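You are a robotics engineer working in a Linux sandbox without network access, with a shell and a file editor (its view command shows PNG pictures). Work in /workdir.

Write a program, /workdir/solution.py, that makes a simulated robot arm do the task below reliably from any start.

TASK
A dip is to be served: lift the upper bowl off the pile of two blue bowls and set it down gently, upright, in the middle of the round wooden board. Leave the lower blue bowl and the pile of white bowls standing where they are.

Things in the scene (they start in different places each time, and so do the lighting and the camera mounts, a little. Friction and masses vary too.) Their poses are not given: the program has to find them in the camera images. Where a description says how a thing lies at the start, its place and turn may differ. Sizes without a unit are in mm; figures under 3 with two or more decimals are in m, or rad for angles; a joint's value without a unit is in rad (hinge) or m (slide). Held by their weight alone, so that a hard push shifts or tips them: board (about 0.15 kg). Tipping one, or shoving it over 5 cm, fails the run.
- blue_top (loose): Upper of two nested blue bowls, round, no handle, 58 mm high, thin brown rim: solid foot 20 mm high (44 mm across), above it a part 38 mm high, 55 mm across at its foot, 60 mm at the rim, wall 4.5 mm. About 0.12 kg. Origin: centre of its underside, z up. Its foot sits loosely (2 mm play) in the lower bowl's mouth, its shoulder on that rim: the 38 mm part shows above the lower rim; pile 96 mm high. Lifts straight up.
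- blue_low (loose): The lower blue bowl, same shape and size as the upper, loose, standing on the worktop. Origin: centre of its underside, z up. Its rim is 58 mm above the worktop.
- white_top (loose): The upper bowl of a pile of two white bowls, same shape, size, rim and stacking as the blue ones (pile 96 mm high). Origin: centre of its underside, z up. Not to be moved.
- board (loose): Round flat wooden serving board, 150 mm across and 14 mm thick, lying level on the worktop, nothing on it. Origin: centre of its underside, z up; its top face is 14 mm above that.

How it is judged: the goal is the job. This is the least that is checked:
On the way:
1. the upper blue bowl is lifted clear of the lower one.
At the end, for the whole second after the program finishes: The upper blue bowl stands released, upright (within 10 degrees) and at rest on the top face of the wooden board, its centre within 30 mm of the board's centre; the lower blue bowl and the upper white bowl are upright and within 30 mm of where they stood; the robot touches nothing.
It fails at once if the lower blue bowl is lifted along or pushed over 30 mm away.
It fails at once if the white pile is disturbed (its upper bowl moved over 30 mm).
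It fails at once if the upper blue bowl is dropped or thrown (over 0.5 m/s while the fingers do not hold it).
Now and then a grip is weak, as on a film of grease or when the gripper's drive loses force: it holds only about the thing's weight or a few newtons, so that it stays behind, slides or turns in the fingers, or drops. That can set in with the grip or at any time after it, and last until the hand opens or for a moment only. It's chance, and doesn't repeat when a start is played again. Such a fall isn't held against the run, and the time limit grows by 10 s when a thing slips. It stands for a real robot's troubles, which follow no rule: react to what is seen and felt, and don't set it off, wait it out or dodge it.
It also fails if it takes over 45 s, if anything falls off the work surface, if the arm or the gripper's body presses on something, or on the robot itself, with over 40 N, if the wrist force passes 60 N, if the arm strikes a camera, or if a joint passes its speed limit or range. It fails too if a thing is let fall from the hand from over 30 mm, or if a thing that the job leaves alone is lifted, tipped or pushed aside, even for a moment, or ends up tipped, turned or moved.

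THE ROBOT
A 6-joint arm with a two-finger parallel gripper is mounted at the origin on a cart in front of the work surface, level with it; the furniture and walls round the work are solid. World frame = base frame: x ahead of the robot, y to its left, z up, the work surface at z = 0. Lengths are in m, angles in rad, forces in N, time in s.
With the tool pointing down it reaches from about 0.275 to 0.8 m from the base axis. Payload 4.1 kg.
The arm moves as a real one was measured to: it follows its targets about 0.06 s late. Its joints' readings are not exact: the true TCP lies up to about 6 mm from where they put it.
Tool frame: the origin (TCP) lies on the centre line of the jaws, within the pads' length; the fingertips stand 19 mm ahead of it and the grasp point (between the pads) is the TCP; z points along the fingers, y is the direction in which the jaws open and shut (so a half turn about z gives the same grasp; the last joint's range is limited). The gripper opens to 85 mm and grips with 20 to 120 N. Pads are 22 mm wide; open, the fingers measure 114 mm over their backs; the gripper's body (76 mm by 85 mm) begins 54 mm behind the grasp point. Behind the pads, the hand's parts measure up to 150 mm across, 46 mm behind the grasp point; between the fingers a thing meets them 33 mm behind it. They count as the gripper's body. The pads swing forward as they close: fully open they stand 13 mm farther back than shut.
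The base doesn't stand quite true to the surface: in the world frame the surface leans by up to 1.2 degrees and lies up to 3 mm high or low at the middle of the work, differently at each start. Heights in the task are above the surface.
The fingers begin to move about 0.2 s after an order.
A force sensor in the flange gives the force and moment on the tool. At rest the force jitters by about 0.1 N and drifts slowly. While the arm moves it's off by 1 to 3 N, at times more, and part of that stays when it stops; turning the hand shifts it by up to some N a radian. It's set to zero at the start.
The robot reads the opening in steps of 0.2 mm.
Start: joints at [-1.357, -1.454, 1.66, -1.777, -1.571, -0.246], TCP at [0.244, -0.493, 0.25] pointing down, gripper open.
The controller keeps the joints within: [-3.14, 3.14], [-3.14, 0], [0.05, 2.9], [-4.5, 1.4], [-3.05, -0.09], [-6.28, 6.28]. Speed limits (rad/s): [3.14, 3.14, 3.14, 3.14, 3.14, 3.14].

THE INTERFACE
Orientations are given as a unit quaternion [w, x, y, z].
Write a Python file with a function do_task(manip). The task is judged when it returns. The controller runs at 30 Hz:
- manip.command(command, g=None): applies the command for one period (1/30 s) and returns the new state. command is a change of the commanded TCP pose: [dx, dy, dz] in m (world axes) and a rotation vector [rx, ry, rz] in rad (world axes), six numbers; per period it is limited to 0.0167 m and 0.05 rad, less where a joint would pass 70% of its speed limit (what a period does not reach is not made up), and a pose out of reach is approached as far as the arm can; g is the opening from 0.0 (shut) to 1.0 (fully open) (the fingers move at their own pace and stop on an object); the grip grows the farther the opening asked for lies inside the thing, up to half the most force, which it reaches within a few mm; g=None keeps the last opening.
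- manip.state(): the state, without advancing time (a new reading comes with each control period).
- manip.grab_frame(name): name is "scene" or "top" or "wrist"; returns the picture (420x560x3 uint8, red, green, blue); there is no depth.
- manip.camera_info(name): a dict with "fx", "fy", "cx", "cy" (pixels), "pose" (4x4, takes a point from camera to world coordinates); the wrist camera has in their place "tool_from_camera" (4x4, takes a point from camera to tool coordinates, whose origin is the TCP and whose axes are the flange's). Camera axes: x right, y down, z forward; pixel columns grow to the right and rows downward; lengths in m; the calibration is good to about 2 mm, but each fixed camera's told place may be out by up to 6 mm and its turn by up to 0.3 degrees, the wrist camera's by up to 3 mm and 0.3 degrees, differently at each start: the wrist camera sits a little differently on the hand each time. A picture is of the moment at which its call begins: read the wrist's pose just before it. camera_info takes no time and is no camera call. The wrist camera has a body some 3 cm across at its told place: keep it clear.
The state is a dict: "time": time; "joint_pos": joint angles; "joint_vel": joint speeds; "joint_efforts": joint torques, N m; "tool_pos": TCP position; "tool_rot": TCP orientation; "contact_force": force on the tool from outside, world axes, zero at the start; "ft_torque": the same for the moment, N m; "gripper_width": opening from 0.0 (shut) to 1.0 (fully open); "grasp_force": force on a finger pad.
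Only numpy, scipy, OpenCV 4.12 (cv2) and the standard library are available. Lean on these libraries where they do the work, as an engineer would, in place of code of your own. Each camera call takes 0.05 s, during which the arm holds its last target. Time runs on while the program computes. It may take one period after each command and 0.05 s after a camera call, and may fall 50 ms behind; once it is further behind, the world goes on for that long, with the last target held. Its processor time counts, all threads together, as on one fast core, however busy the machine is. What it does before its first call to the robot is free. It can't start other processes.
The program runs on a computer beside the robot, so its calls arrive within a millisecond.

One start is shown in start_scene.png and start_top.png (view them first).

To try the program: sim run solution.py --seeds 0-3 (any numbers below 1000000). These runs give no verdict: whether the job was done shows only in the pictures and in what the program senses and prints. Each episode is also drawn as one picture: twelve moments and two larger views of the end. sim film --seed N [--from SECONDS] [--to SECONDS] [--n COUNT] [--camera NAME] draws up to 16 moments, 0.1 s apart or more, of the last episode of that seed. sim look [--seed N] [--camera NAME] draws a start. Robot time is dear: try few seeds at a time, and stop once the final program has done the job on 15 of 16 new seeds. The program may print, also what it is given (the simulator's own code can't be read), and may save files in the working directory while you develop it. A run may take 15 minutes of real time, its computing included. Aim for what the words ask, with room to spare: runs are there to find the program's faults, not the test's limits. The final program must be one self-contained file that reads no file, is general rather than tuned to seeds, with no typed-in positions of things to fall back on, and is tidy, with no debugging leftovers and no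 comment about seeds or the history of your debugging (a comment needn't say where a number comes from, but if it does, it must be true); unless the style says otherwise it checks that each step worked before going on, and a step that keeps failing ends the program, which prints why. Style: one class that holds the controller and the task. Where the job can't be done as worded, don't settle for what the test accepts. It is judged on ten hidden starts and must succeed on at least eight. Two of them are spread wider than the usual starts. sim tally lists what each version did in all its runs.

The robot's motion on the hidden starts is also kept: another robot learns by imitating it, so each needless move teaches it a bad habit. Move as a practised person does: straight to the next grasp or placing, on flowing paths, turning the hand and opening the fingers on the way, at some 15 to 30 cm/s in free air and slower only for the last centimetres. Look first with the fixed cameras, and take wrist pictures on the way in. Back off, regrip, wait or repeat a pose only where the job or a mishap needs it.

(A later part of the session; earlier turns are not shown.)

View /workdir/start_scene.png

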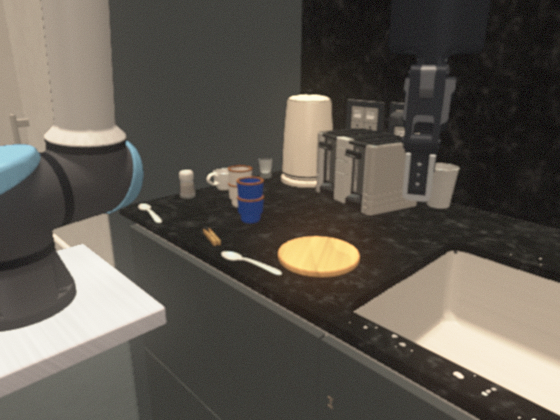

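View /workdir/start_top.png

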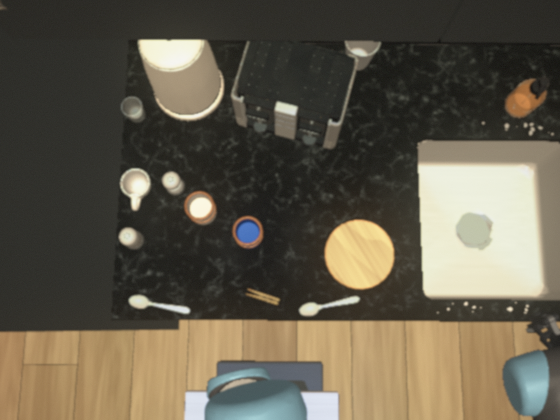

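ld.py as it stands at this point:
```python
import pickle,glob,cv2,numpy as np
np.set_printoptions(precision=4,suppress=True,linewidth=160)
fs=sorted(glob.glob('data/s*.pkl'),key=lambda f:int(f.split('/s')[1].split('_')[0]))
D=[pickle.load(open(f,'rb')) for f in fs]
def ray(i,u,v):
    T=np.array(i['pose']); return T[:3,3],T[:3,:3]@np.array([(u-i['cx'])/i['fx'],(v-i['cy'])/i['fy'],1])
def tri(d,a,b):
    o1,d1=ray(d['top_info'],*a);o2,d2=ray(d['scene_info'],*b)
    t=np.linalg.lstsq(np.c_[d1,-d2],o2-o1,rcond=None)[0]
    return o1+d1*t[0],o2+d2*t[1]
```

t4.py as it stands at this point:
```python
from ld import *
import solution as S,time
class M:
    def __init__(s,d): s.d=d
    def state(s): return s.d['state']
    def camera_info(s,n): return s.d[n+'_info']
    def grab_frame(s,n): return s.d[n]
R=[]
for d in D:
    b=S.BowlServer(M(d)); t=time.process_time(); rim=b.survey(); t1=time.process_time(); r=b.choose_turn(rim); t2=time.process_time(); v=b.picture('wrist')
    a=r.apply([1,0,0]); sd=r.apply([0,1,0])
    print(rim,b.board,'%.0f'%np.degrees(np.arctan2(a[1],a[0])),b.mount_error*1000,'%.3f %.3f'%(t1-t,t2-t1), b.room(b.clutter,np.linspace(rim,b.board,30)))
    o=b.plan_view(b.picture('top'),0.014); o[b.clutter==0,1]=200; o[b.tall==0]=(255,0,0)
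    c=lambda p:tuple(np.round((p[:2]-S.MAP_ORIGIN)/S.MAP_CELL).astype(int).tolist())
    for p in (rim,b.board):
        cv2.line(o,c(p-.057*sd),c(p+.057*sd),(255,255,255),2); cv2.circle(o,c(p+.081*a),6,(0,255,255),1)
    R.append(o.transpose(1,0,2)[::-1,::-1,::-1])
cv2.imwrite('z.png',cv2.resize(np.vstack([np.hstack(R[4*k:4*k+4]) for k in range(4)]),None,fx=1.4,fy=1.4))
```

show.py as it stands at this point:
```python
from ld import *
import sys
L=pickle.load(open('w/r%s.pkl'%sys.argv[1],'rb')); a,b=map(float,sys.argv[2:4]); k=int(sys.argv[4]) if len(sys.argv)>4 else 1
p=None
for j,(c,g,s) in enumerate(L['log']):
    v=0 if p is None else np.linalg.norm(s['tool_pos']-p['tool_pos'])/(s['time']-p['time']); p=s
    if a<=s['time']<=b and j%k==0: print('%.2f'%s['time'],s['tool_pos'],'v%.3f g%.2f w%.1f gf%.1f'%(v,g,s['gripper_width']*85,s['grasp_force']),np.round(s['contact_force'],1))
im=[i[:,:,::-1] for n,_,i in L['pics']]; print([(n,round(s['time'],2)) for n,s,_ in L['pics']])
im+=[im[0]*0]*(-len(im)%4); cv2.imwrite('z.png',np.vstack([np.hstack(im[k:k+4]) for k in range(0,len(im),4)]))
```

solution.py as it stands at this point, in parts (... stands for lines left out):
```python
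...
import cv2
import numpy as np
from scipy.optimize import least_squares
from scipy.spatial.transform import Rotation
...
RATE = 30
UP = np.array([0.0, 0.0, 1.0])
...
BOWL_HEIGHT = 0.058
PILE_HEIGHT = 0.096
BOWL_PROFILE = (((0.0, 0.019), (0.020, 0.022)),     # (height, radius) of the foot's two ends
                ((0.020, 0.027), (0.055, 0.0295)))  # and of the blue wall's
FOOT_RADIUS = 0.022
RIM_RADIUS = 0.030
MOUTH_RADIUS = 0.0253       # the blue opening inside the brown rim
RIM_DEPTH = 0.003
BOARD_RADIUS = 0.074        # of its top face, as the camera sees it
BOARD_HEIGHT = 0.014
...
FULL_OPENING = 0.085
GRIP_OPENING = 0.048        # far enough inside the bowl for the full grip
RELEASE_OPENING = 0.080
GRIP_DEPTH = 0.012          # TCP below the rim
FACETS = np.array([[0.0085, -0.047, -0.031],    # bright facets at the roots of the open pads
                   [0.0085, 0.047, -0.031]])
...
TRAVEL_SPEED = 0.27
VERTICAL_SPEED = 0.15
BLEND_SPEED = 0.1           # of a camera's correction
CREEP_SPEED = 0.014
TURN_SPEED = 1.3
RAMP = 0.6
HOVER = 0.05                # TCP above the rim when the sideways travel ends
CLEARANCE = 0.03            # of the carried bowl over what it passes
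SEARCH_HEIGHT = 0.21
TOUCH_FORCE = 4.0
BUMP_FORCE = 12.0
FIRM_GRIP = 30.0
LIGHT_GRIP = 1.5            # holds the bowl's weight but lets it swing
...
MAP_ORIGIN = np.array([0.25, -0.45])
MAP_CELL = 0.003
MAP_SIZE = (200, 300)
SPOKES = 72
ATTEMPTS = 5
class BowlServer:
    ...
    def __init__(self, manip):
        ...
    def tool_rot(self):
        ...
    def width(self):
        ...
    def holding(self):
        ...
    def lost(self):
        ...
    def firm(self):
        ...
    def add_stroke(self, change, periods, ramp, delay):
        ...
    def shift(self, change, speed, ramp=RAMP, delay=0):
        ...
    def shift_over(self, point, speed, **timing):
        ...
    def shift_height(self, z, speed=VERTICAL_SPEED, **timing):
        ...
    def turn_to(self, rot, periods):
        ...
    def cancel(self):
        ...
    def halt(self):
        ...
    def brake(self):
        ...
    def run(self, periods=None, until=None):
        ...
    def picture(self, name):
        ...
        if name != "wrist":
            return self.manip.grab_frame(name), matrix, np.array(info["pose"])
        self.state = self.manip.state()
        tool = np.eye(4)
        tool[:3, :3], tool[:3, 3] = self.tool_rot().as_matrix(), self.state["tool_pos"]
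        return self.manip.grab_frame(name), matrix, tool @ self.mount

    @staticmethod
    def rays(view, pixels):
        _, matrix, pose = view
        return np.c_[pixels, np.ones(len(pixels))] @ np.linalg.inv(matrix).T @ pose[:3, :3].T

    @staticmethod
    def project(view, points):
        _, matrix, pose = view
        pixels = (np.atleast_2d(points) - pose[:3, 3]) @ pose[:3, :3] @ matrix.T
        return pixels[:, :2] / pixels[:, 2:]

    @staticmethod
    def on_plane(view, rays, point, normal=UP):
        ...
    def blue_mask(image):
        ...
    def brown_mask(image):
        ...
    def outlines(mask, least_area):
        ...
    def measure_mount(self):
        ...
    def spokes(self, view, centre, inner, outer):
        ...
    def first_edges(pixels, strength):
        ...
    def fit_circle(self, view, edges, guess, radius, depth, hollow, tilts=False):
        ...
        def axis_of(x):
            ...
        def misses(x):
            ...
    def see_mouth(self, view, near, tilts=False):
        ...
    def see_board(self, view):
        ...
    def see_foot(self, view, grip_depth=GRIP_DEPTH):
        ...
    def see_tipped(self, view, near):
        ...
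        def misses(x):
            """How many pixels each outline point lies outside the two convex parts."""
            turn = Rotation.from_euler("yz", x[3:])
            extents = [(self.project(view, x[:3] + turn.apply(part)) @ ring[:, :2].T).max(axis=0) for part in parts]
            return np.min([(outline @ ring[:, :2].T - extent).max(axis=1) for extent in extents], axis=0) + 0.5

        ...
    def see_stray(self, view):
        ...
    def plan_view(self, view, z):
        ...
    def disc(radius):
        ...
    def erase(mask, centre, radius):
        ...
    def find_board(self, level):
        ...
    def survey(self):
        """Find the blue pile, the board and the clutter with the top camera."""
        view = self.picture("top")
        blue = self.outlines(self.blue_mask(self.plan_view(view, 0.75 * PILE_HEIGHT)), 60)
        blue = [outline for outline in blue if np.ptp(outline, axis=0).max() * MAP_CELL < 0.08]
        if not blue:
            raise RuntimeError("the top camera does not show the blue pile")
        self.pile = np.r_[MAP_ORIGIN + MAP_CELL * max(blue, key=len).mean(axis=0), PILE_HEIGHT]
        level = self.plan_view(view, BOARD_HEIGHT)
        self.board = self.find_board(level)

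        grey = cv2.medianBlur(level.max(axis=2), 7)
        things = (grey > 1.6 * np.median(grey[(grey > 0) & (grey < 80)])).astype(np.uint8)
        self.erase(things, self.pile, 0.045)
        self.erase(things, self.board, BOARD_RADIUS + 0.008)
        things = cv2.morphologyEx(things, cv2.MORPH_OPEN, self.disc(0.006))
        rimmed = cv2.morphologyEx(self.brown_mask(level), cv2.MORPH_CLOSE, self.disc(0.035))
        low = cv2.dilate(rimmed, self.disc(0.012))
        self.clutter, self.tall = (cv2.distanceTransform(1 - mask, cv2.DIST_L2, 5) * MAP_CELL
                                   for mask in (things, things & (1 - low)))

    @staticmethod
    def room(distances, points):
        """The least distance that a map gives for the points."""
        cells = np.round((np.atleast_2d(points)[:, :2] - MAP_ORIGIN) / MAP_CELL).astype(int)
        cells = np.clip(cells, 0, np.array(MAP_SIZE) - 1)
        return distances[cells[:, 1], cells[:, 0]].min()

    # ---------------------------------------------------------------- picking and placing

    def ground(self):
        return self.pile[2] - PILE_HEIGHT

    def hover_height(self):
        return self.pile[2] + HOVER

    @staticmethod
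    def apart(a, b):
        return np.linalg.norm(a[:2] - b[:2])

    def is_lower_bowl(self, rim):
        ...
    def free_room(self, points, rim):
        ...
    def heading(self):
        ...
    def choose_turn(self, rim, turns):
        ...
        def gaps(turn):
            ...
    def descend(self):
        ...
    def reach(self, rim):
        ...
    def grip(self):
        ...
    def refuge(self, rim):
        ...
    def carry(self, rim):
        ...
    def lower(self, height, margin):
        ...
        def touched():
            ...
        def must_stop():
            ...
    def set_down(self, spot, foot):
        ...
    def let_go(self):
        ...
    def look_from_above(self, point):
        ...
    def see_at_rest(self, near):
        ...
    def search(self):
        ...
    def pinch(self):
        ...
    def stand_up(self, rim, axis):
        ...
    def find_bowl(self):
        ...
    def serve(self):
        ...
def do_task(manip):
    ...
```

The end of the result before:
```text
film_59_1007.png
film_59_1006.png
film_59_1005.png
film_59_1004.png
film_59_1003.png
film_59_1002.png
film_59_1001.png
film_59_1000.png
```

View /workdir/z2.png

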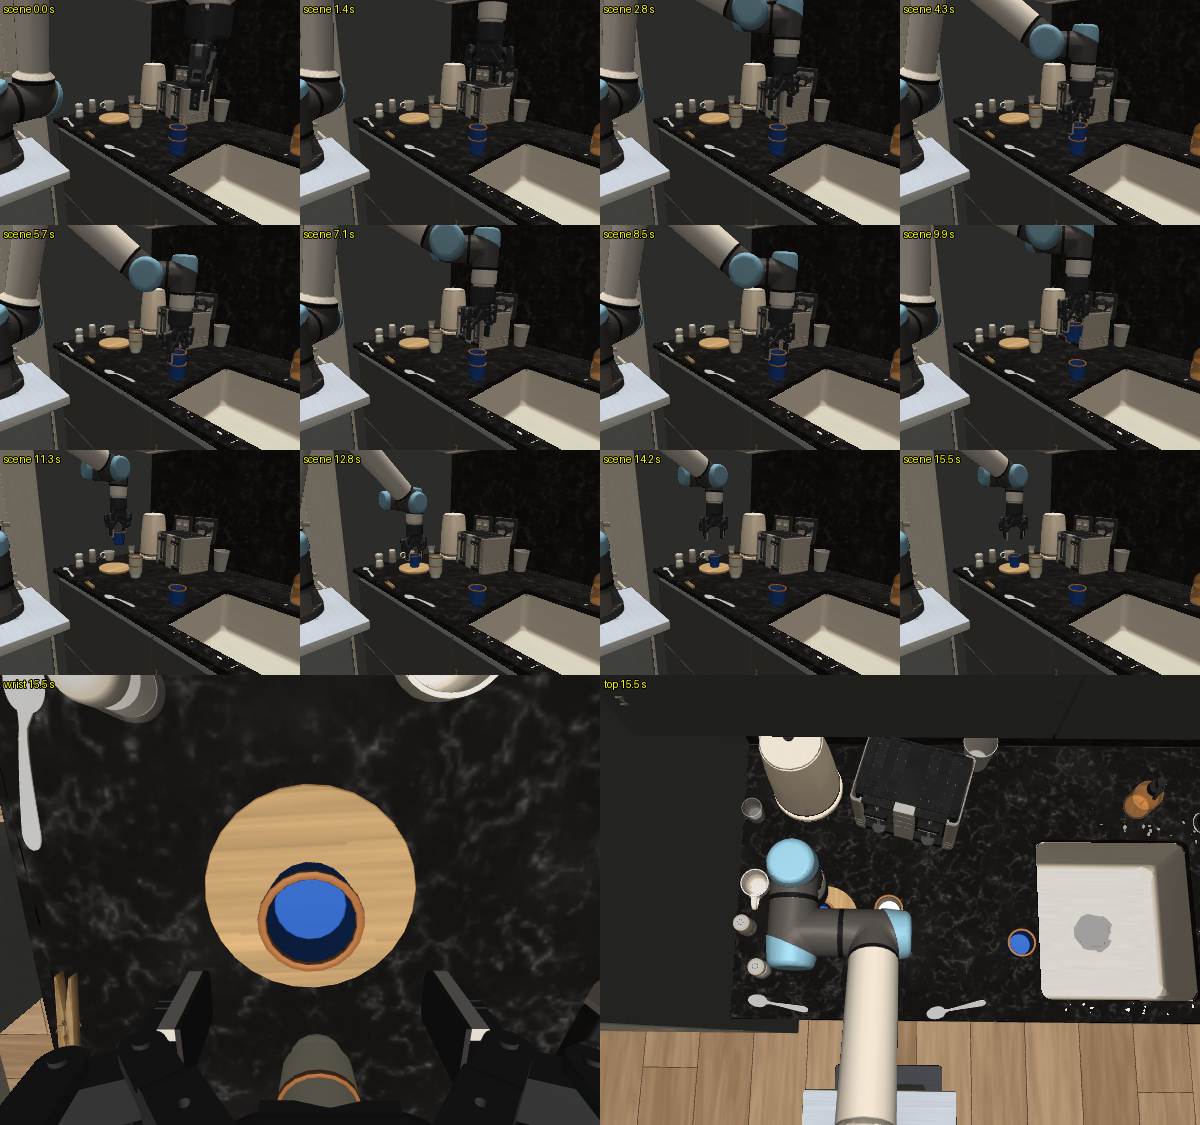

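```bash
cd /workdir; python3 - <<'E'
s=open('solution.py').read()
s=s.replace('''        self.erase(things, self.pile, 0.045)
''','''        for extent in ((0.06, 0.25), (0.3, 0.012)):     # patches this long are the sink and the floor
            bar = np.ones([round(length / MAP_CELL) for length in extent], np.uint8)
            sunken = cv2.morphologyEx(things, cv2.MORPH_OPEN, bar, borderValue=0)
            things[cv2.dilate(sunken, self.disc(0.012)) > 0] = 0
        self.erase(things, self.pile, 0.045)
''')
s=s.replace('''            extents = [(self.project(view, x[:3] + turn.apply(part)) @ ring[:, :2].T).max(axis=0) for part in parts]
''','''            shadows = [self.project(view, x[:3] + turn.apply(part)) for part in parts]
            extents = [(shadow @ ring[:, :2].T).max(axis=0) for shadow in shadows]
''')
open('solution.py','w').write(s)
E
cat > t4.py <<'E'
from ld import *
import solution as S,time
R=[]
A=list(D)
for f in sorted(glob.glob('w/r*.pkl')):
    L=pickle.load(open(f,'rb')); d=dict(state=L['pics'][0][1],top=L['pics'][0][2],top_info=L['info']['top'],wrist_info=L['info']['wrist'])
    if not any(np.allclose(d['top_info']['pose'],e['top_info']['pose']) for e in A): A.append(d)
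for d in A:
    class M:
        state=lambda s:d['state']; camera_info=lambda s,n:d[n+'_info']; grab_frame=lambda s,n:d[n]
    b=S.BowlServer(M()); b.survey(); rim=b.pile; r=b.choose_turn(rim,np.radians(np.arange(-170,171,5)))
    a=r.apply([1,0,0]); sd=r.apply([0,1,0]); print('%.0f'%np.degrees((r*b.goal_rot.inv()).as_rotvec()[2]),end=' ')
    o=b.plan_view(b.picture('top'),0.014); o[b.clutter==0,1]=200; o[b.tall==0]=(255,0,0)
    c=lambda p:tuple(np.round((p[:2]-S.MAP_ORIGIN)/S.MAP_CELL).astype(int).tolist())
    for p in (rim,b.board):
        cv2.line(o,c(p-.057*sd),c(p+.057*sd),(255,255,255),2); cv2.circle(o,c(p+.081*a),6,(0,255,255),1)
    R.append(o.transpose(1,0,2)[::-1,::-1,::-1])
R+=[R[0]*0]*(-len(R)%6)
cv2.imwrite('z.png',np.vstack([np.hstack(R[k:k+6]) for k in range(0,len(R),6)]))
E
python3 t4.py
```

View /workdir/z.png

```text
0 25 0 0 0 -20 0 -80 0 0 0 -5 0 0 0 -80 0 -15 0 -25 0 0 0 0 30 0 15 -90 0 0 5 0 -105 -150
```

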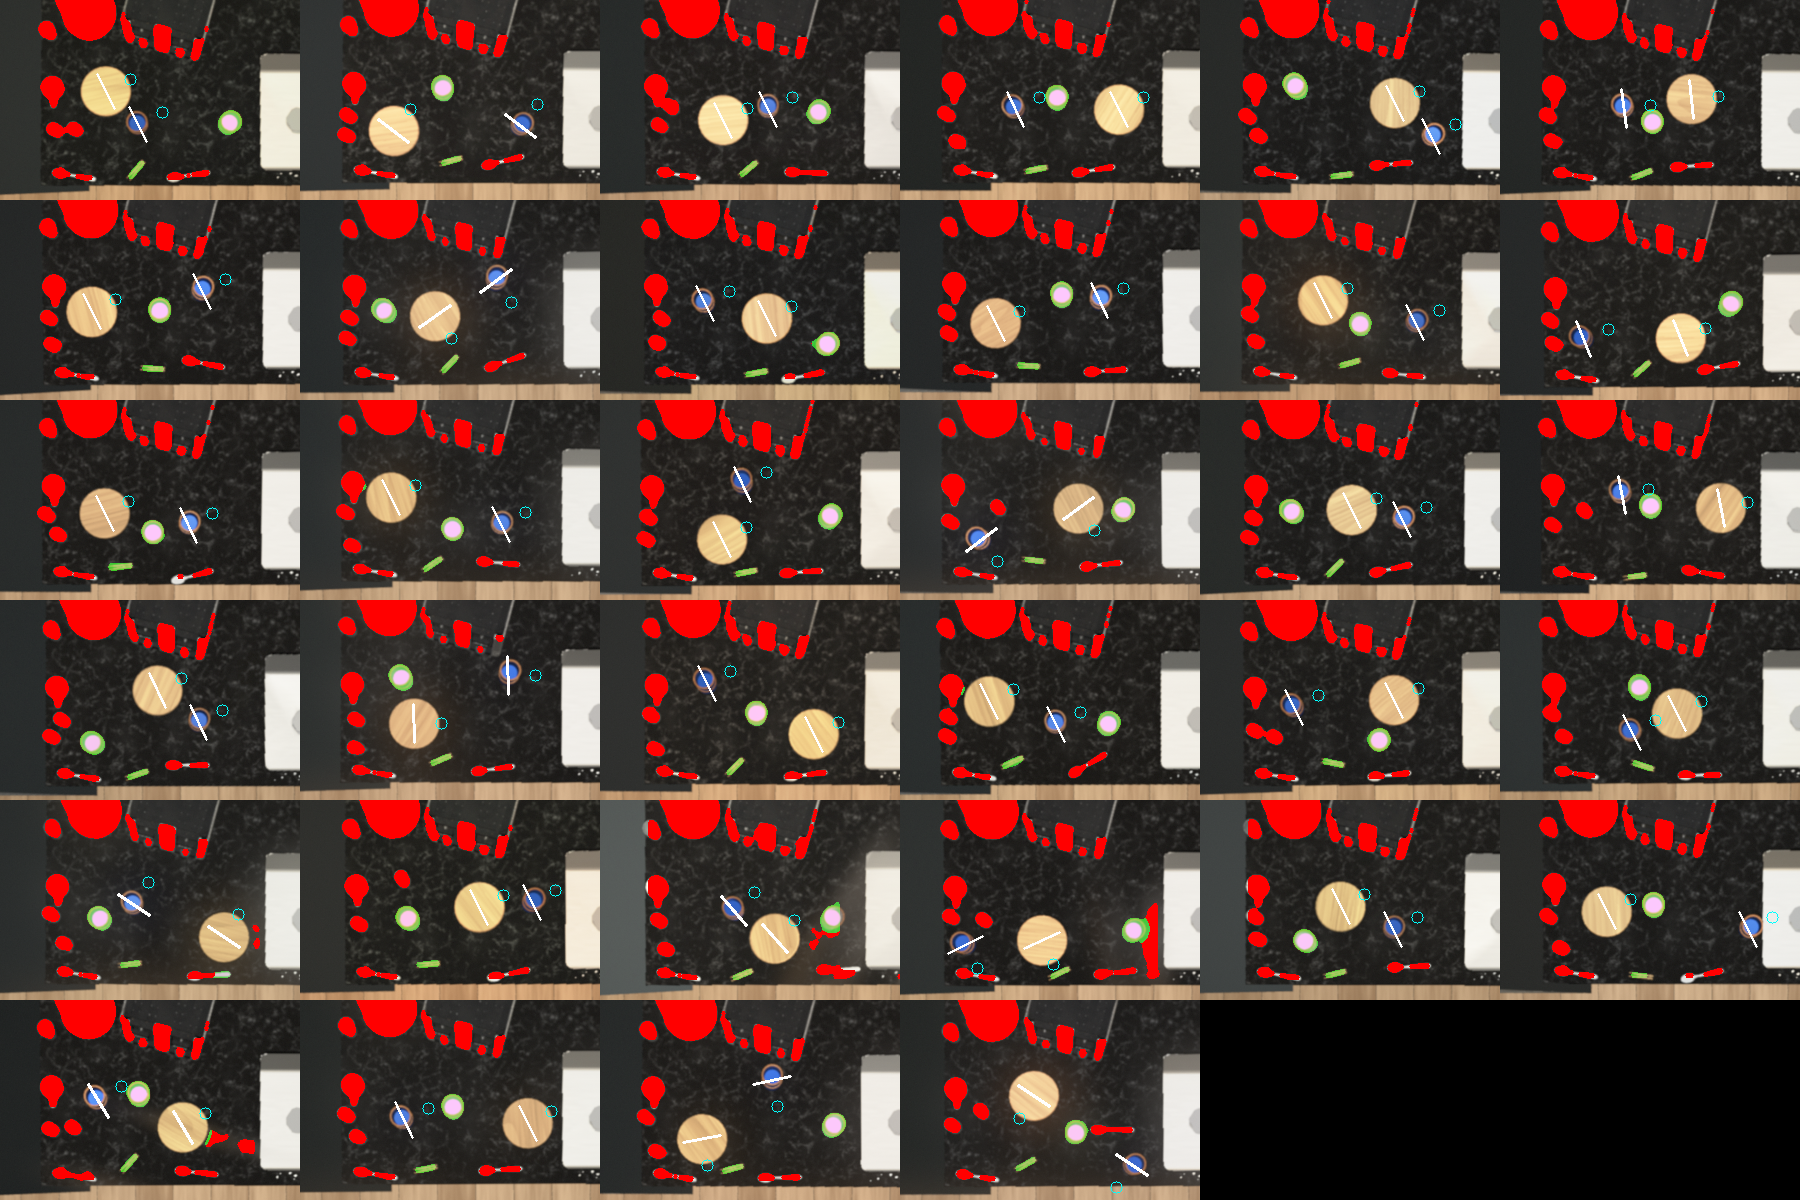

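```bash
cd /workdir; cat > t7.py <<'E'
exec(open('t4.py').read().split("for d in A:")[0])
C=.003
for n in (0,7,19,26,27,30,32,33):
    d=A[n]
    class M:
        state=lambda s:d['state']; camera_info=lambda s,n:d[n+'_info']; grab_frame=lambda s,n:d[n]
    b=S.BowlServer(M()); b.survey(); lv=b.plan_view(b.picture('top'),0.014); v=lv.max(2); g=cv2.medianBlur(v,7)
    bg=np.max([cv2.morphologyEx(g,cv2.MORPH_OPEN,np.ones([round(l/C) for l in e],np.uint8),borderValue=0) for e in ((.06,.25),(.3,.012))],axis=0)
    f=lv.mean(2).astype(np.float32); tex=cv2.blur(np.abs(cv2.GaussianBlur(f,(0,0),1)-cv2.GaussianBlur(f,(0,0),2.5)),(7,7))
    print(b.pile,np.median(g[(g>0)&(g<80)]),np.median(tex[280:,40:160]),np.percentile(tex[100:200,50:130],[5,25,50]))
    R.append(np.hstack([np.clip(x,0,255).astype(np.uint8).T[::-1,::-1] for x in (v*2.5,cv2.subtract(g,bg)*4.,tex*150)]))
cv2.imwrite('z.png',np.vstack([np.hstack(R[k:k+2]) for k in range(0,8,2)]))
E
python3 t7.py; python3 show.py 72877 3.4 5.4 4;python3 show.py 04390 3.4 5.4 4
```

```bash
cd /workdir; cp z.png z1.png; python3 t7.py >/dev/null
```

View /workdir/z.png

```text
[0.4742 0.0338 0.096 ] 37.0 0.13202947 [0.7549 1.427  2.2928]
[ 0.6056 -0.1394  0.096 ] 44.0 0.1384039 [0.6424 1.1823 2.0522]
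[ 0.6216 -0.176   0.096 ] 46.0 0.1335816 [0.6413 1.2812 2.1135]
[0.5161 0.0473 0.096 ] 44.0 0.111218974 [0.9749 1.7184 2.5363]
[0.4146 0.2507 0.096 ] 41.0 0.13244233 [0.8191 1.3527 2.0423]
[0.5457 0.1531 0.096 ] 36.0 0.13932332 [0.8378 1.5896 2.5213]
[ 0.6077 -0.068   0.096 ] 42.0 0.14813527 [0.6948 1.3031 2.0799]
[ 0.3534 -0.2474  0.096 ] 44.0 0.13619971 [0.6663 1.3531 2.2279]
3.52 [0.4143 0.2507 0.1656] v0.151 g1.00 w85.0 gf0.0 [0.4 4.4 1. ]
3.65 [0.4141 0.2513 0.1459] v0.146 g1.00 w85.0 gf0.0 [0.6 3.6 1.5]
3.78 [0.4141 0.2513 0.1266] v0.144 g1.00 w85.0 gf0.0 [ 0.   4.2 -0.1]
3.92 [0.4141 0.2513 0.1077] v0.139 g1.00 w85.0 gf0.0 [ 0.2  4.8 -0.3]
4.05 [0.414  0.2512 0.0914] v0.107 g1.00 w85.0 gf0.0 [0.9 3.4 0.1]
4.18 [0.4139 0.2512 0.0819] v0.048 g1.00 w85.0 gf0.0 [0.7 3.7 0. ]
4.32 [0.414  0.2512 0.0792] v0.008 g0.56 w85.0 gf0.0 [1.4 3.7 0.5]
4.45 [0.414  0.2513 0.0791] v0.001 g0.56 w77.4 gf0.0 [1.1 3.8 0.3]
4.58 [0.4144 0.2513 0.0795] v0.013 g0.56 w60.0 gf61.9 [-0.6  1.8 15. ]
4.72 [0.4145 0.2512 0.0799] v0.003 g0.56 w59.9 gf63.4 [1.5 2.4 4.8]
4.85 [0.4139 0.2512 0.0823] v0.036 g0.56 w59.9 gf64.8 [ 0.9  3.9 -1.8]
4.98 [0.4138 0.2512 0.092 ] v0.097 g0.56 w59.9 gf64.8 [ 0.9  3.8 -1.1]
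5.12 [0.4139 0.2512 0.1088] v0.138 g0.56 w59.9 gf64.8 [ 1.5  3.4 -0.9]
5.25 [0.414  0.2512 0.1283] v0.149 g0.56 w59.9 gf64.8 [ 1.3  3.6 -1.7]
5.38 [0.4141 0.2511 0.1469] v0.131 g0.56 w59.9 gf64.8 [ 0.6  4.2 -1.3]
[('top', 0.0), ('wrist', 0.05), ('wrist', 3.27), ('wrist', 6.68), ('wrist', 9.17)]
3.52 [0.5587 0.0787 0.1115] v0.138 g1.00 w85.0 gf0.0 [ 0.  -0.8  0.3]
3.65 [0.5586 0.0787 0.0961] v0.096 g1.00 w85.0 gf0.0 [ 0.6  0.2 -1.3]
3.78 [0.5586 0.0787 0.0883] v0.036 g0.56 w85.0 gf0.0 [-0.2 -0.5 -0.9]
3.92 [0.5587 0.0787 0.0865] v0.003 g0.56 w85.0 gf0.0 [ 0.3 -0.4 -0.1]
4.05 [0.5587 0.0787 0.0866] v0.001 g0.56 w72.8 gf0.0 [ 0.1 -0.4  0.1]
4.18 [0.5591 0.0787 0.0872] v0.012 g0.56 w59.4 gf62.9 [ 0.7 -0.7  6.3]
4.32 [0.559  0.0786 0.0875] v0.007 g0.56 w59.4 gf64.2 [ 0.5 -0.3  0.2]
4.45 [0.5585 0.0787 0.0913] v0.049 g0.56 w59.4 gf64.7 [ 0.  -0.2 -1.7]
4.58 [0.5585 0.0787 0.1031] v0.110 g0.56 w59.4 gf64.7 [ 0.2  0.  -1.7]
4.72 [0.5586 0.0787 0.121 ] v0.145 g0.56 w59.4 gf64.7 [-0.2 -0.2 -1.3]
4.85 [0.5587 0.0787 0.1406] v0.146 g0.56 w59.4 gf64.7 [ 0.2  0.1 -1.6]
4.98 [0.5587 0.0783 0.1584] v0.122 g0.56 w59.4 gf64.7 [ 0.1  0.8 -1. ]
5.12 [0.5581 0.073  0.17  ] v0.094 g0.56 w59.4 gf64.7 [ 0.6  0.9 -0.6]
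5.25 [0.5559 0.055  0.1741] v0.177 g0.56 w59.4 gf64.7 [-0.5  1.3 -1.1]
5.38 [0.5524 0.0246 0.1745] v0.255 g0.56 w59.4 gf64.7 [-0.2  0.9 -1.3]
[('top', 0.0), ('wrist', 0.05), ('wrist', 2.9), ('wrist', 6.52), ('wrist', 8.93)]
```

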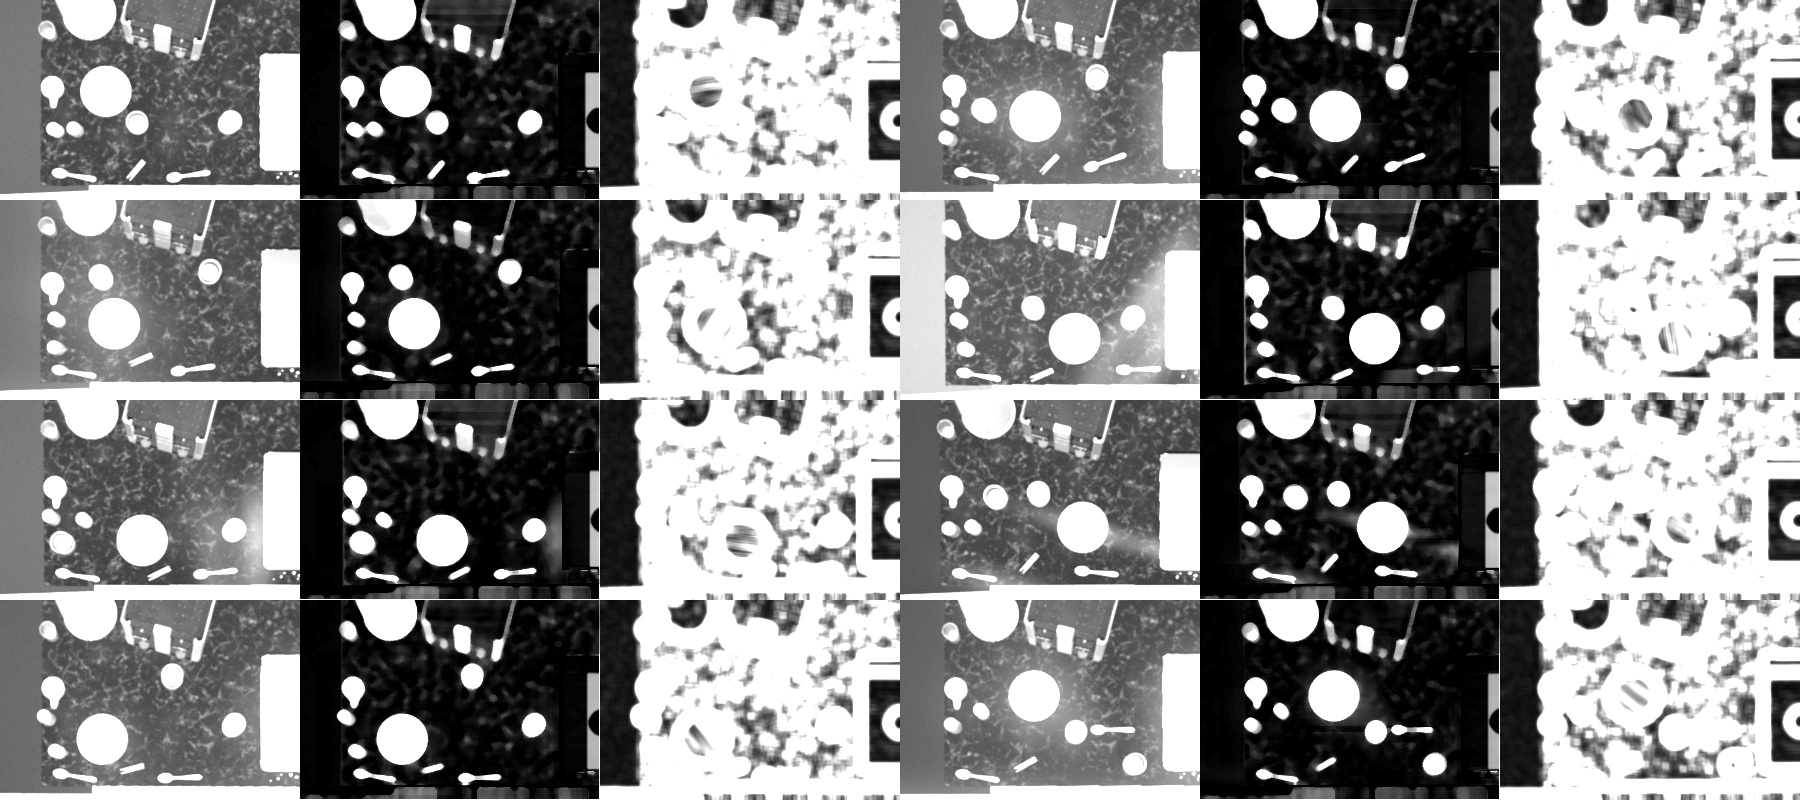

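```bash
cd /workdir; python3 - <<'E'
s=open('solution.py').read()
a=s.index("        self.board = self.find_board(level)\n"); b=s.index("    @staticmethod\n    def room(")
s=s[:a]+'''        self.board = self.find_board(level)
        self.map_clutter(level)

    def map_clutter(self, level):
        """Map what stands on or beside the dark, veined worktop, from a plan view."""
        def long_patches(image, along_y, along_x):
            bar = np.ones((round(along_y / MAP_CELL), round(along_x / MAP_CELL)), np.uint8)
            return cv2.morphologyEx(image, cv2.MORPH_OPEN, bar, borderValue=0)

        # Things are brighter than their surroundings; long bright patches are the sink and the floor.
        bright = cv2.medianBlur(level.max(axis=2), 5)
        background = np.maximum(long_patches(bright, 0.06, 0.25), long_patches(bright, 0.3, 0.012))
        sunken = cv2.dilate(background, self.disc(0.012)) > 120
        things = ((cv2.subtract(bright, background) > 24) & ~sunken).astype(np.uint8)
        self.erase(things, self.pile, 0.045)
        self.erase(things, self.board, BOARD_RADIUS + 0.008)
        things = cv2.morphologyEx(things, cv2.MORPH_OPEN, self.disc(0.006))

        # A side wall is a long patch without veins.
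        grey = level.mean(axis=2)
        veins = cv2.blur(np.abs(cv2.GaussianBlur(grey, (0, 0), 1) - cv2.GaussianBlur(grey, (0, 0), 2.5)), (3, 3))
        plain = cv2.morphologyEx((veins < 0.5).astype(np.uint8), cv2.MORPH_CLOSE, np.ones((1, 5), np.uint8))
        things |= cv2.dilate(long_patches(plain, 0.03, 0.4), self.disc(0.024))

        # What has a brown rim, as the white pile has, is no taller than a pile.
        rimmed = cv2.morphologyEx(self.brown_mask(level), cv2.MORPH_CLOSE, self.disc(0.035))
        low = cv2.dilate(rimmed, self.disc(0.012))
        self.clutter, self.tall = (cv2.distanceTransform(1 - mask, cv2.DIST_L2, 5) * MAP_CELL
                                   for mask in (things, things & (1 - low)))

'''+s[b:]
open('solution.py','w').write(s)
E
python3 t4.py
```

View /workdir/z.png

```text
0 -5 0 0 0 -20 0 -80 0 0 20 -10 0 0 0 -80 0 -15 0 -70 -160 0 0 0 0 0 0 -85 0 0 5 0 -105 -150
```

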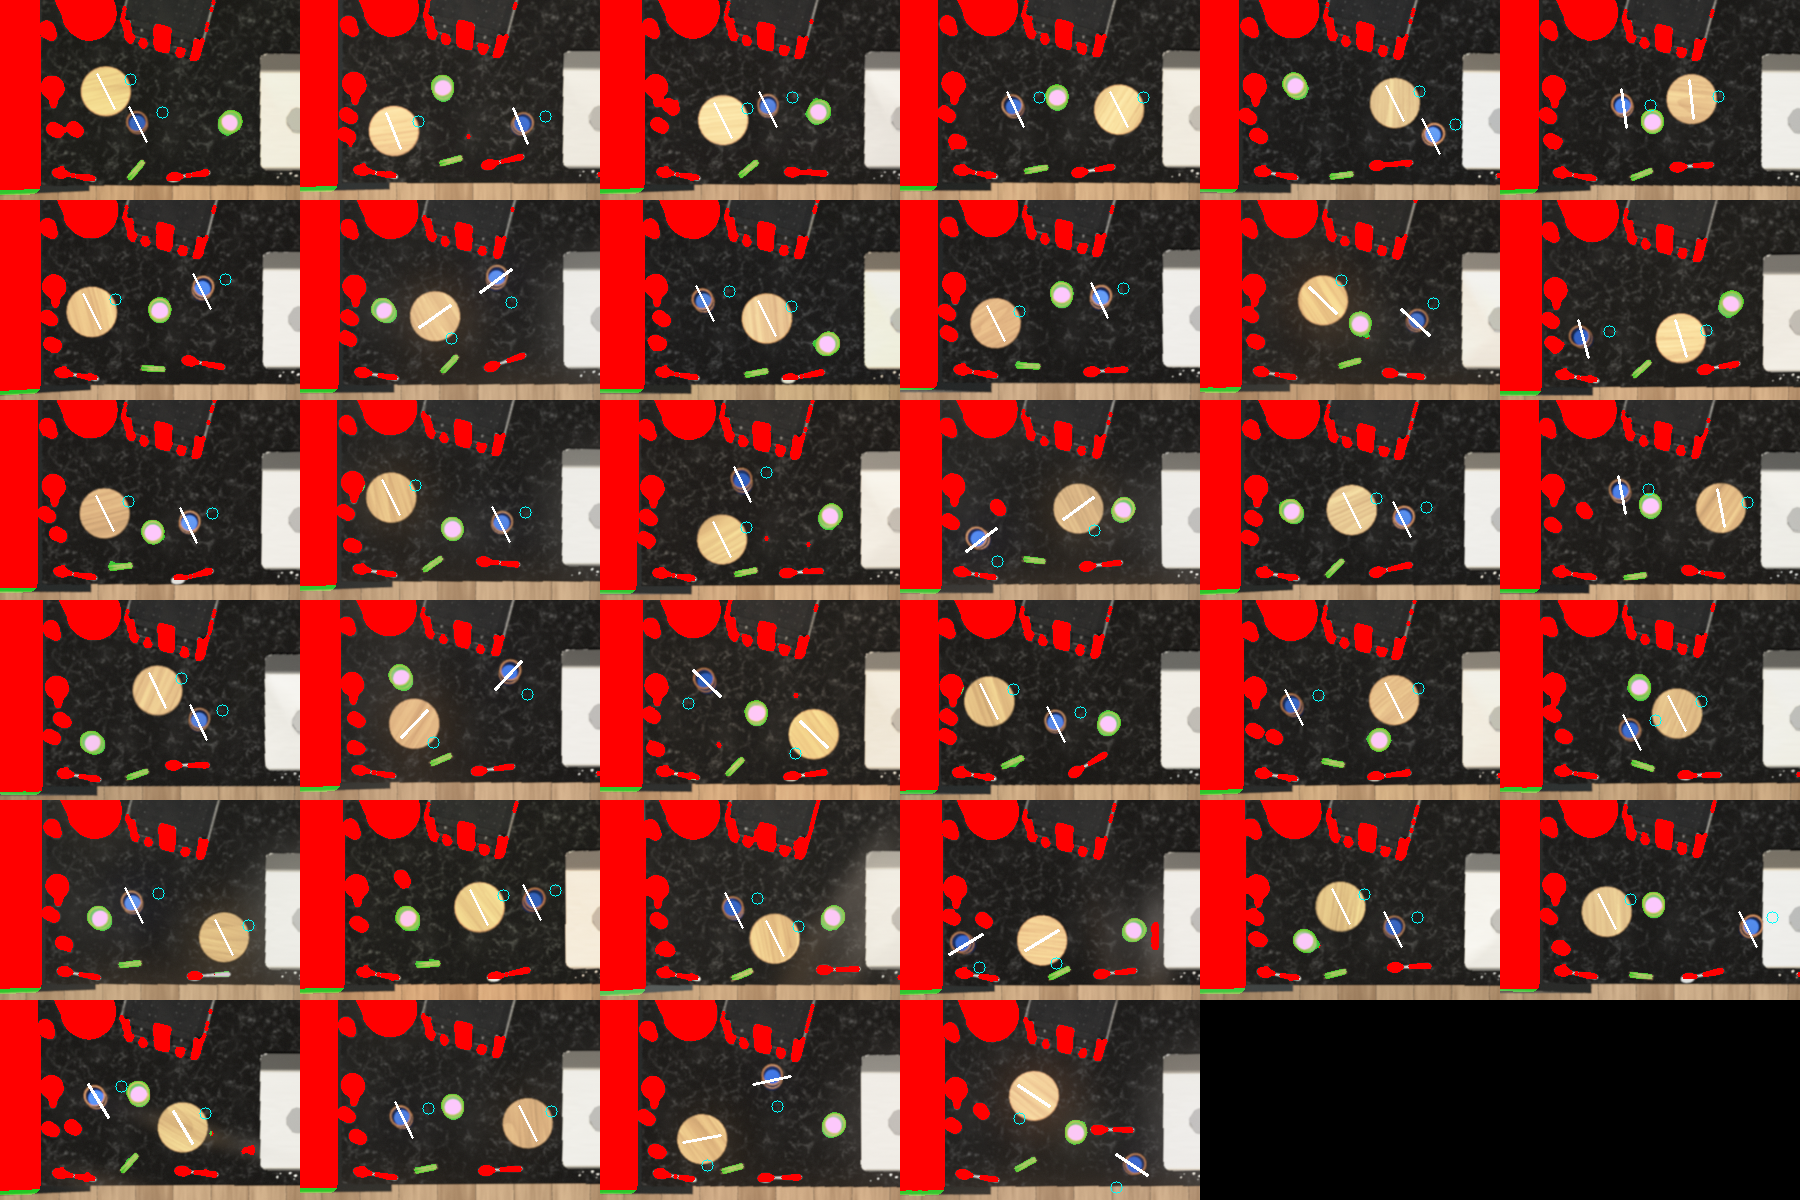

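```bash
cd /workdir; python3 - <<'E'
s=open('solution.py').read()
s=s.replace('''        things = cv2.morphologyEx(things, cv2.MORPH_OPEN, self.disc(0.006))
''','''        _, labels, stats, _ = cv2.connectedComponentsWithStats(
            cv2.morphologyEx(things, cv2.MORPH_OPEN, self.disc(0.006)))
        things = ((labels > 0) & (stats[labels, cv2.CC_STAT_AREA] > 50)).astype(np.uint8)
''')
open('solution.py','w').write(s)
E
python3 t4.py; echo; python3 -m pyflakes solution.py; grep -n "print(" solution.py | cut -c1-110; sim run solution.py --seeds 2000-2007 | grep -v "drawn\|printed"
```

```text
0 25 0 0 0 -20 0 -80 0 0 20 -10 0 0 0 -80 0 -15 0 -70 0 0 0 0 0 0 0 -85 0 0 0 0 -105 -150 
463:            print("The hand met something on the way down.")
480:            print("The wrist camera does not show the bowl where it was expected.")
493:        print("The grip is not sound.")
518:            print("The grip is fading: setting the bowl down to take it again.")
560:            print("The bowl is not in the fingers.")
658:                print("The bowl lies on its side: standing it up.")
669:                print(f"The bowl stands {1000 * np.linalg.norm(miss[:2]):.0f} mm from the middle of the bo
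678:        print("Stopped:", error)
seed 2000: ran (13.88 s)
  peaks (forces smoothed over 0.04 s; joint_speed as a share of its limit): {'wrist_N': 7.28, 'joint_speed': 0.53}
    The grip is fading: setting the bowl down to take it again.
    The bowl stands 1 mm from the middle of the board.
seed 2001: ran (10.18 s)
  peaks (forces smoothed over 0.04 s; joint_speed as a share of its limit): {'wrist_N': 10.44, 'joint_speed': 0.26}
    The bowl stands 1 mm from the middle of the board.
seed 2002: ran (10.45 s)
  peaks (forces smoothed over 0.04 s; joint_speed as a share of its limit): {'wrist_N': 10.22, 'joint_speed': 0.2}
    The bowl stands 1 mm from the middle of the board.
seed 2003: ran (8.95 s)
  peaks (forces smoothed over 0.04 s; joint_speed as a share of its limit): {'wrist_N': 8.01, 'joint_speed': 0.21}
    The bowl stands 1 mm from the middle of the board.
seed 2004: ran (10.08 s)
  peaks (forces smoothed over 0.04 s; joint_speed as a share of its limit): {'wrist_N': 10.3, 'joint_speed': 0.28}
    The bowl stands 0 mm from the middle of the board.
seed 2005: ran (9.85 s)
  peaks (forces smoothed over 0.04 s; joint_speed as a share of its limit): {'wrist_N': 8.79, 'joint_speed': 0.22}
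    The bowl stands 1 mm from the middle of the board.
seed 2006: ran (10.75 s)
  peaks (forces smoothed over 0.04 s; joint_speed as a share of its limit): {'wrist_N': 8.84, 'joint_speed': 0.19}
    The bowl stands 1 mm from the middle of the board.
seed 2007: ran (9.15 s)
  peaks (forces smoothed over 0.04 s; joint_speed as a share of its limit): {'wrist_N': 16.29, 'joint_speed': 0.2}
    The bowl stands 1 mm from the middle of the board.
8 run
```

```bash
cd /workdir; sim run solution.py --seeds 2008-2015 | grep -v "drawn\|printed"; sim tally; python3 - <<'E'
import cv2,glob,numpy as np
R=[cv2.resize(cv2.imread(glob.glob(f'pics/film_*_{s}.png')[0])[675:],None,fx=.5,fy=.5,interpolation=cv2.INTER_AREA) for s in range(2000,2016)]
R+=[R[0]*0]*2
cv2.imwrite('z.png',np.vstack([np.hstack(R[k:k+3]) for k in range(0,18,3)]))
E
```

View /workdir/z.png

```text
seed 2008: ran (9.18 s)
  peaks (forces smoothed over 0.04 s; joint_speed as a share of its limit): {'wrist_N': 13.28, 'joint_speed': 0.17}
    The bowl stands 0 mm from the middle of the board.
seed 2009: ran (10.22 s)
  peaks (forces smoothed over 0.04 s; joint_speed as a share of its limit): {'wrist_N': 9.1, 'joint_speed': 0.21}
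    The bowl stands 1 mm from the middle of the board.
seed 2010: ran (9.65 s)
  peaks (forces smoothed over 0.04 s; joint_speed as a share of its limit): {'wrist_N': 8.18, 'joint_speed': 0.2}
    The bowl stands 1 mm from the middle of the board.
seed 2011: ran (9.05 s)
  peaks (forces smoothed over 0.04 s; joint_speed as a share of its limit): {'wrist_N': 7.94, 'joint_speed': 0.57}
    The bowl stands 1 mm from the middle of the board.
seed 2012: ran (8.82 s)
  peaks (forces smoothed over 0.04 s; joint_speed as a share of its limit): {'wrist_N': 8.84, 'joint_speed': 0.32}
    The bowl stands 1 mm from the middle of the board.
seed 2013: ran (9.65 s)
  peaks (forces smoothed over 0.04 s; joint_speed as a share of its limit): {'wrist_N': 8.37, 'joint_speed': 0.17}
    The bowl stands 1 mm from the middle of the board.
seed 2014: ran (8.65 s)
  peaks (forces smoothed over 0.04 s; joint_speed as a share of its limit): {'wrist_N': 10.12, 'joint_speed': 0.16}
    The bowl stands 1 mm from the middle of the board.
seed 2015: ran (9.65 s)
  peaks (forces smoothed over 0.04 s; joint_speed as a share of its limit): {'wrist_N': 9.24, 'joint_speed': 0.38}
    The bowl stands 2 mm from the middle of the board.
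8 run
version 1, cap.py: 16 runs, on seeds 0-15; peak wrist force 0 N, highest fall 0 mm, largest shift of a thing to be left alone 0 mm
version 2, probe.py: 2 runs, on seeds 1,4; peak wrist force 4 N, highest fall 0 mm, largest shift of a thing to be left alone 0 mm
version 3, dev.py: 2 runs, on seeds 4-5; peak wrist force 14 N, highest fall 0 mm, largest shift of a thing to be left alone 0 mm
version 4, dev.py: 10 runs, on seeds 6-15; peak wrist force 13 N, highest fall 0 mm, largest shift of a thing to be left alone 0 mm
version 5, dev.py: 6 runs, on seeds 20-25; peak wrist force 11 N, highest fall 103 mm, largest shift of a thing to be left alone 0 mm
version 6, dev.py: 3 runs, on seeds 21-23; peak wrist force 12 N, highest fall 103 mm, largest shift of a thing to be left alone 131 mm
version 7, dev.py: 2 runs, on seeds 21-22; peak wrist force 8 N, highest fall 56 mm, largest shift of a thing to be left alone 0 mm
version 8, dev.py: 2 runs, on seeds 21-22; peak wrist force 14 N, highest fall 56 mm, largest shift of a thing to be left alone 0 mm
version 9, dev.py: 4 runs, on seeds 26-29; peak wrist force 12 N, highest fall 0 mm, largest shift of a thing to be left alone 0 mm
version 10, dev.py: 4 runs, on seeds 26-29; peak wrist force 12 N, highest fall 0 mm, largest shift of a thing to be left alone 0 mm
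version 11, dev.py: 8 runs, on seeds 1000-1007; peak wrist force 12 N, highest fall 0 mm, largest shift of a thing to be left alone 0 mm
version 12, solution.py as it stands: 16 runs, on seeds 2000-2015; peak wrist force 16 N, highest fall 0 mm, largest shift of a thing to be left alone 0 mm
```

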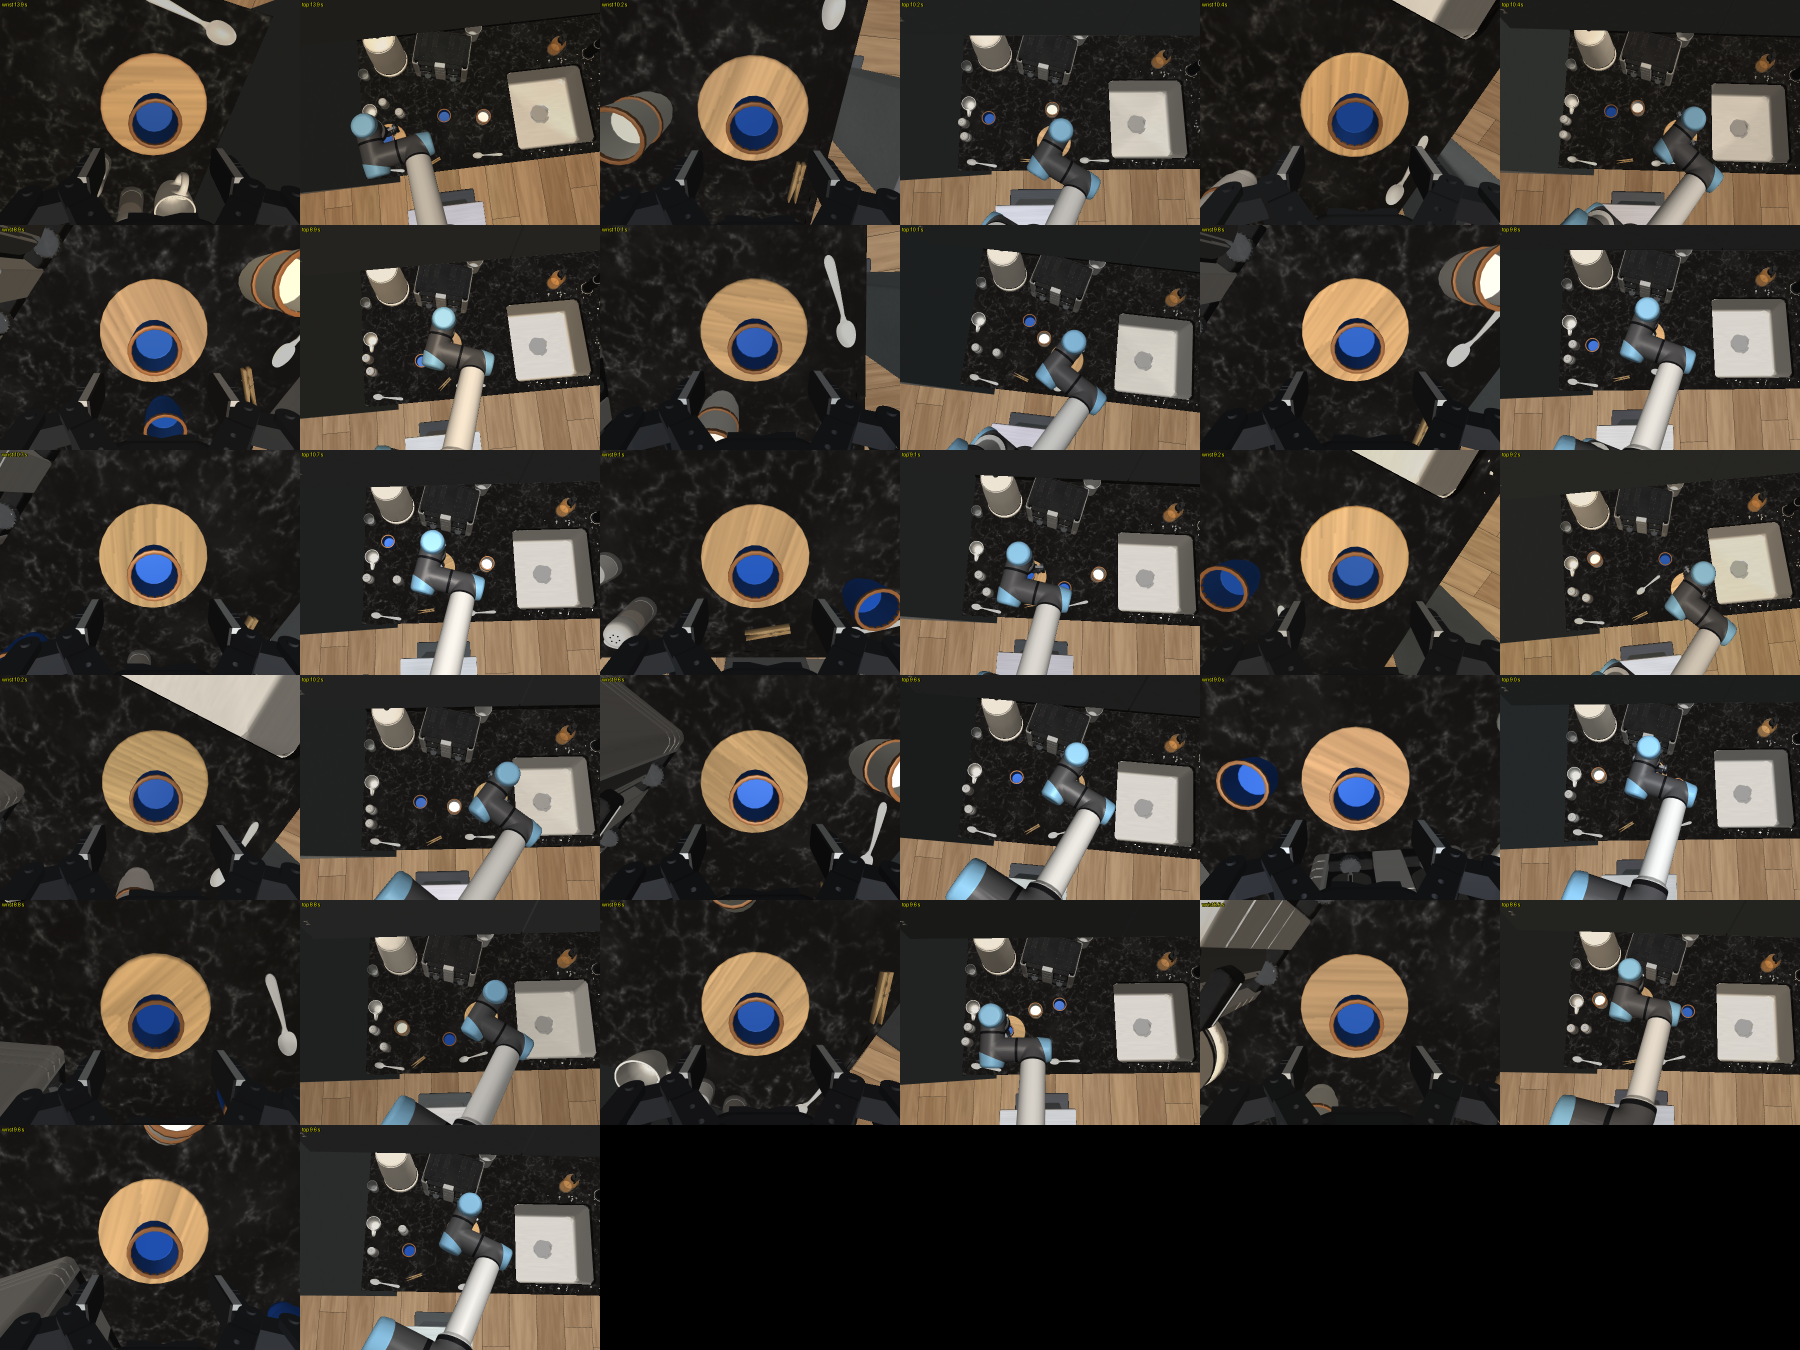

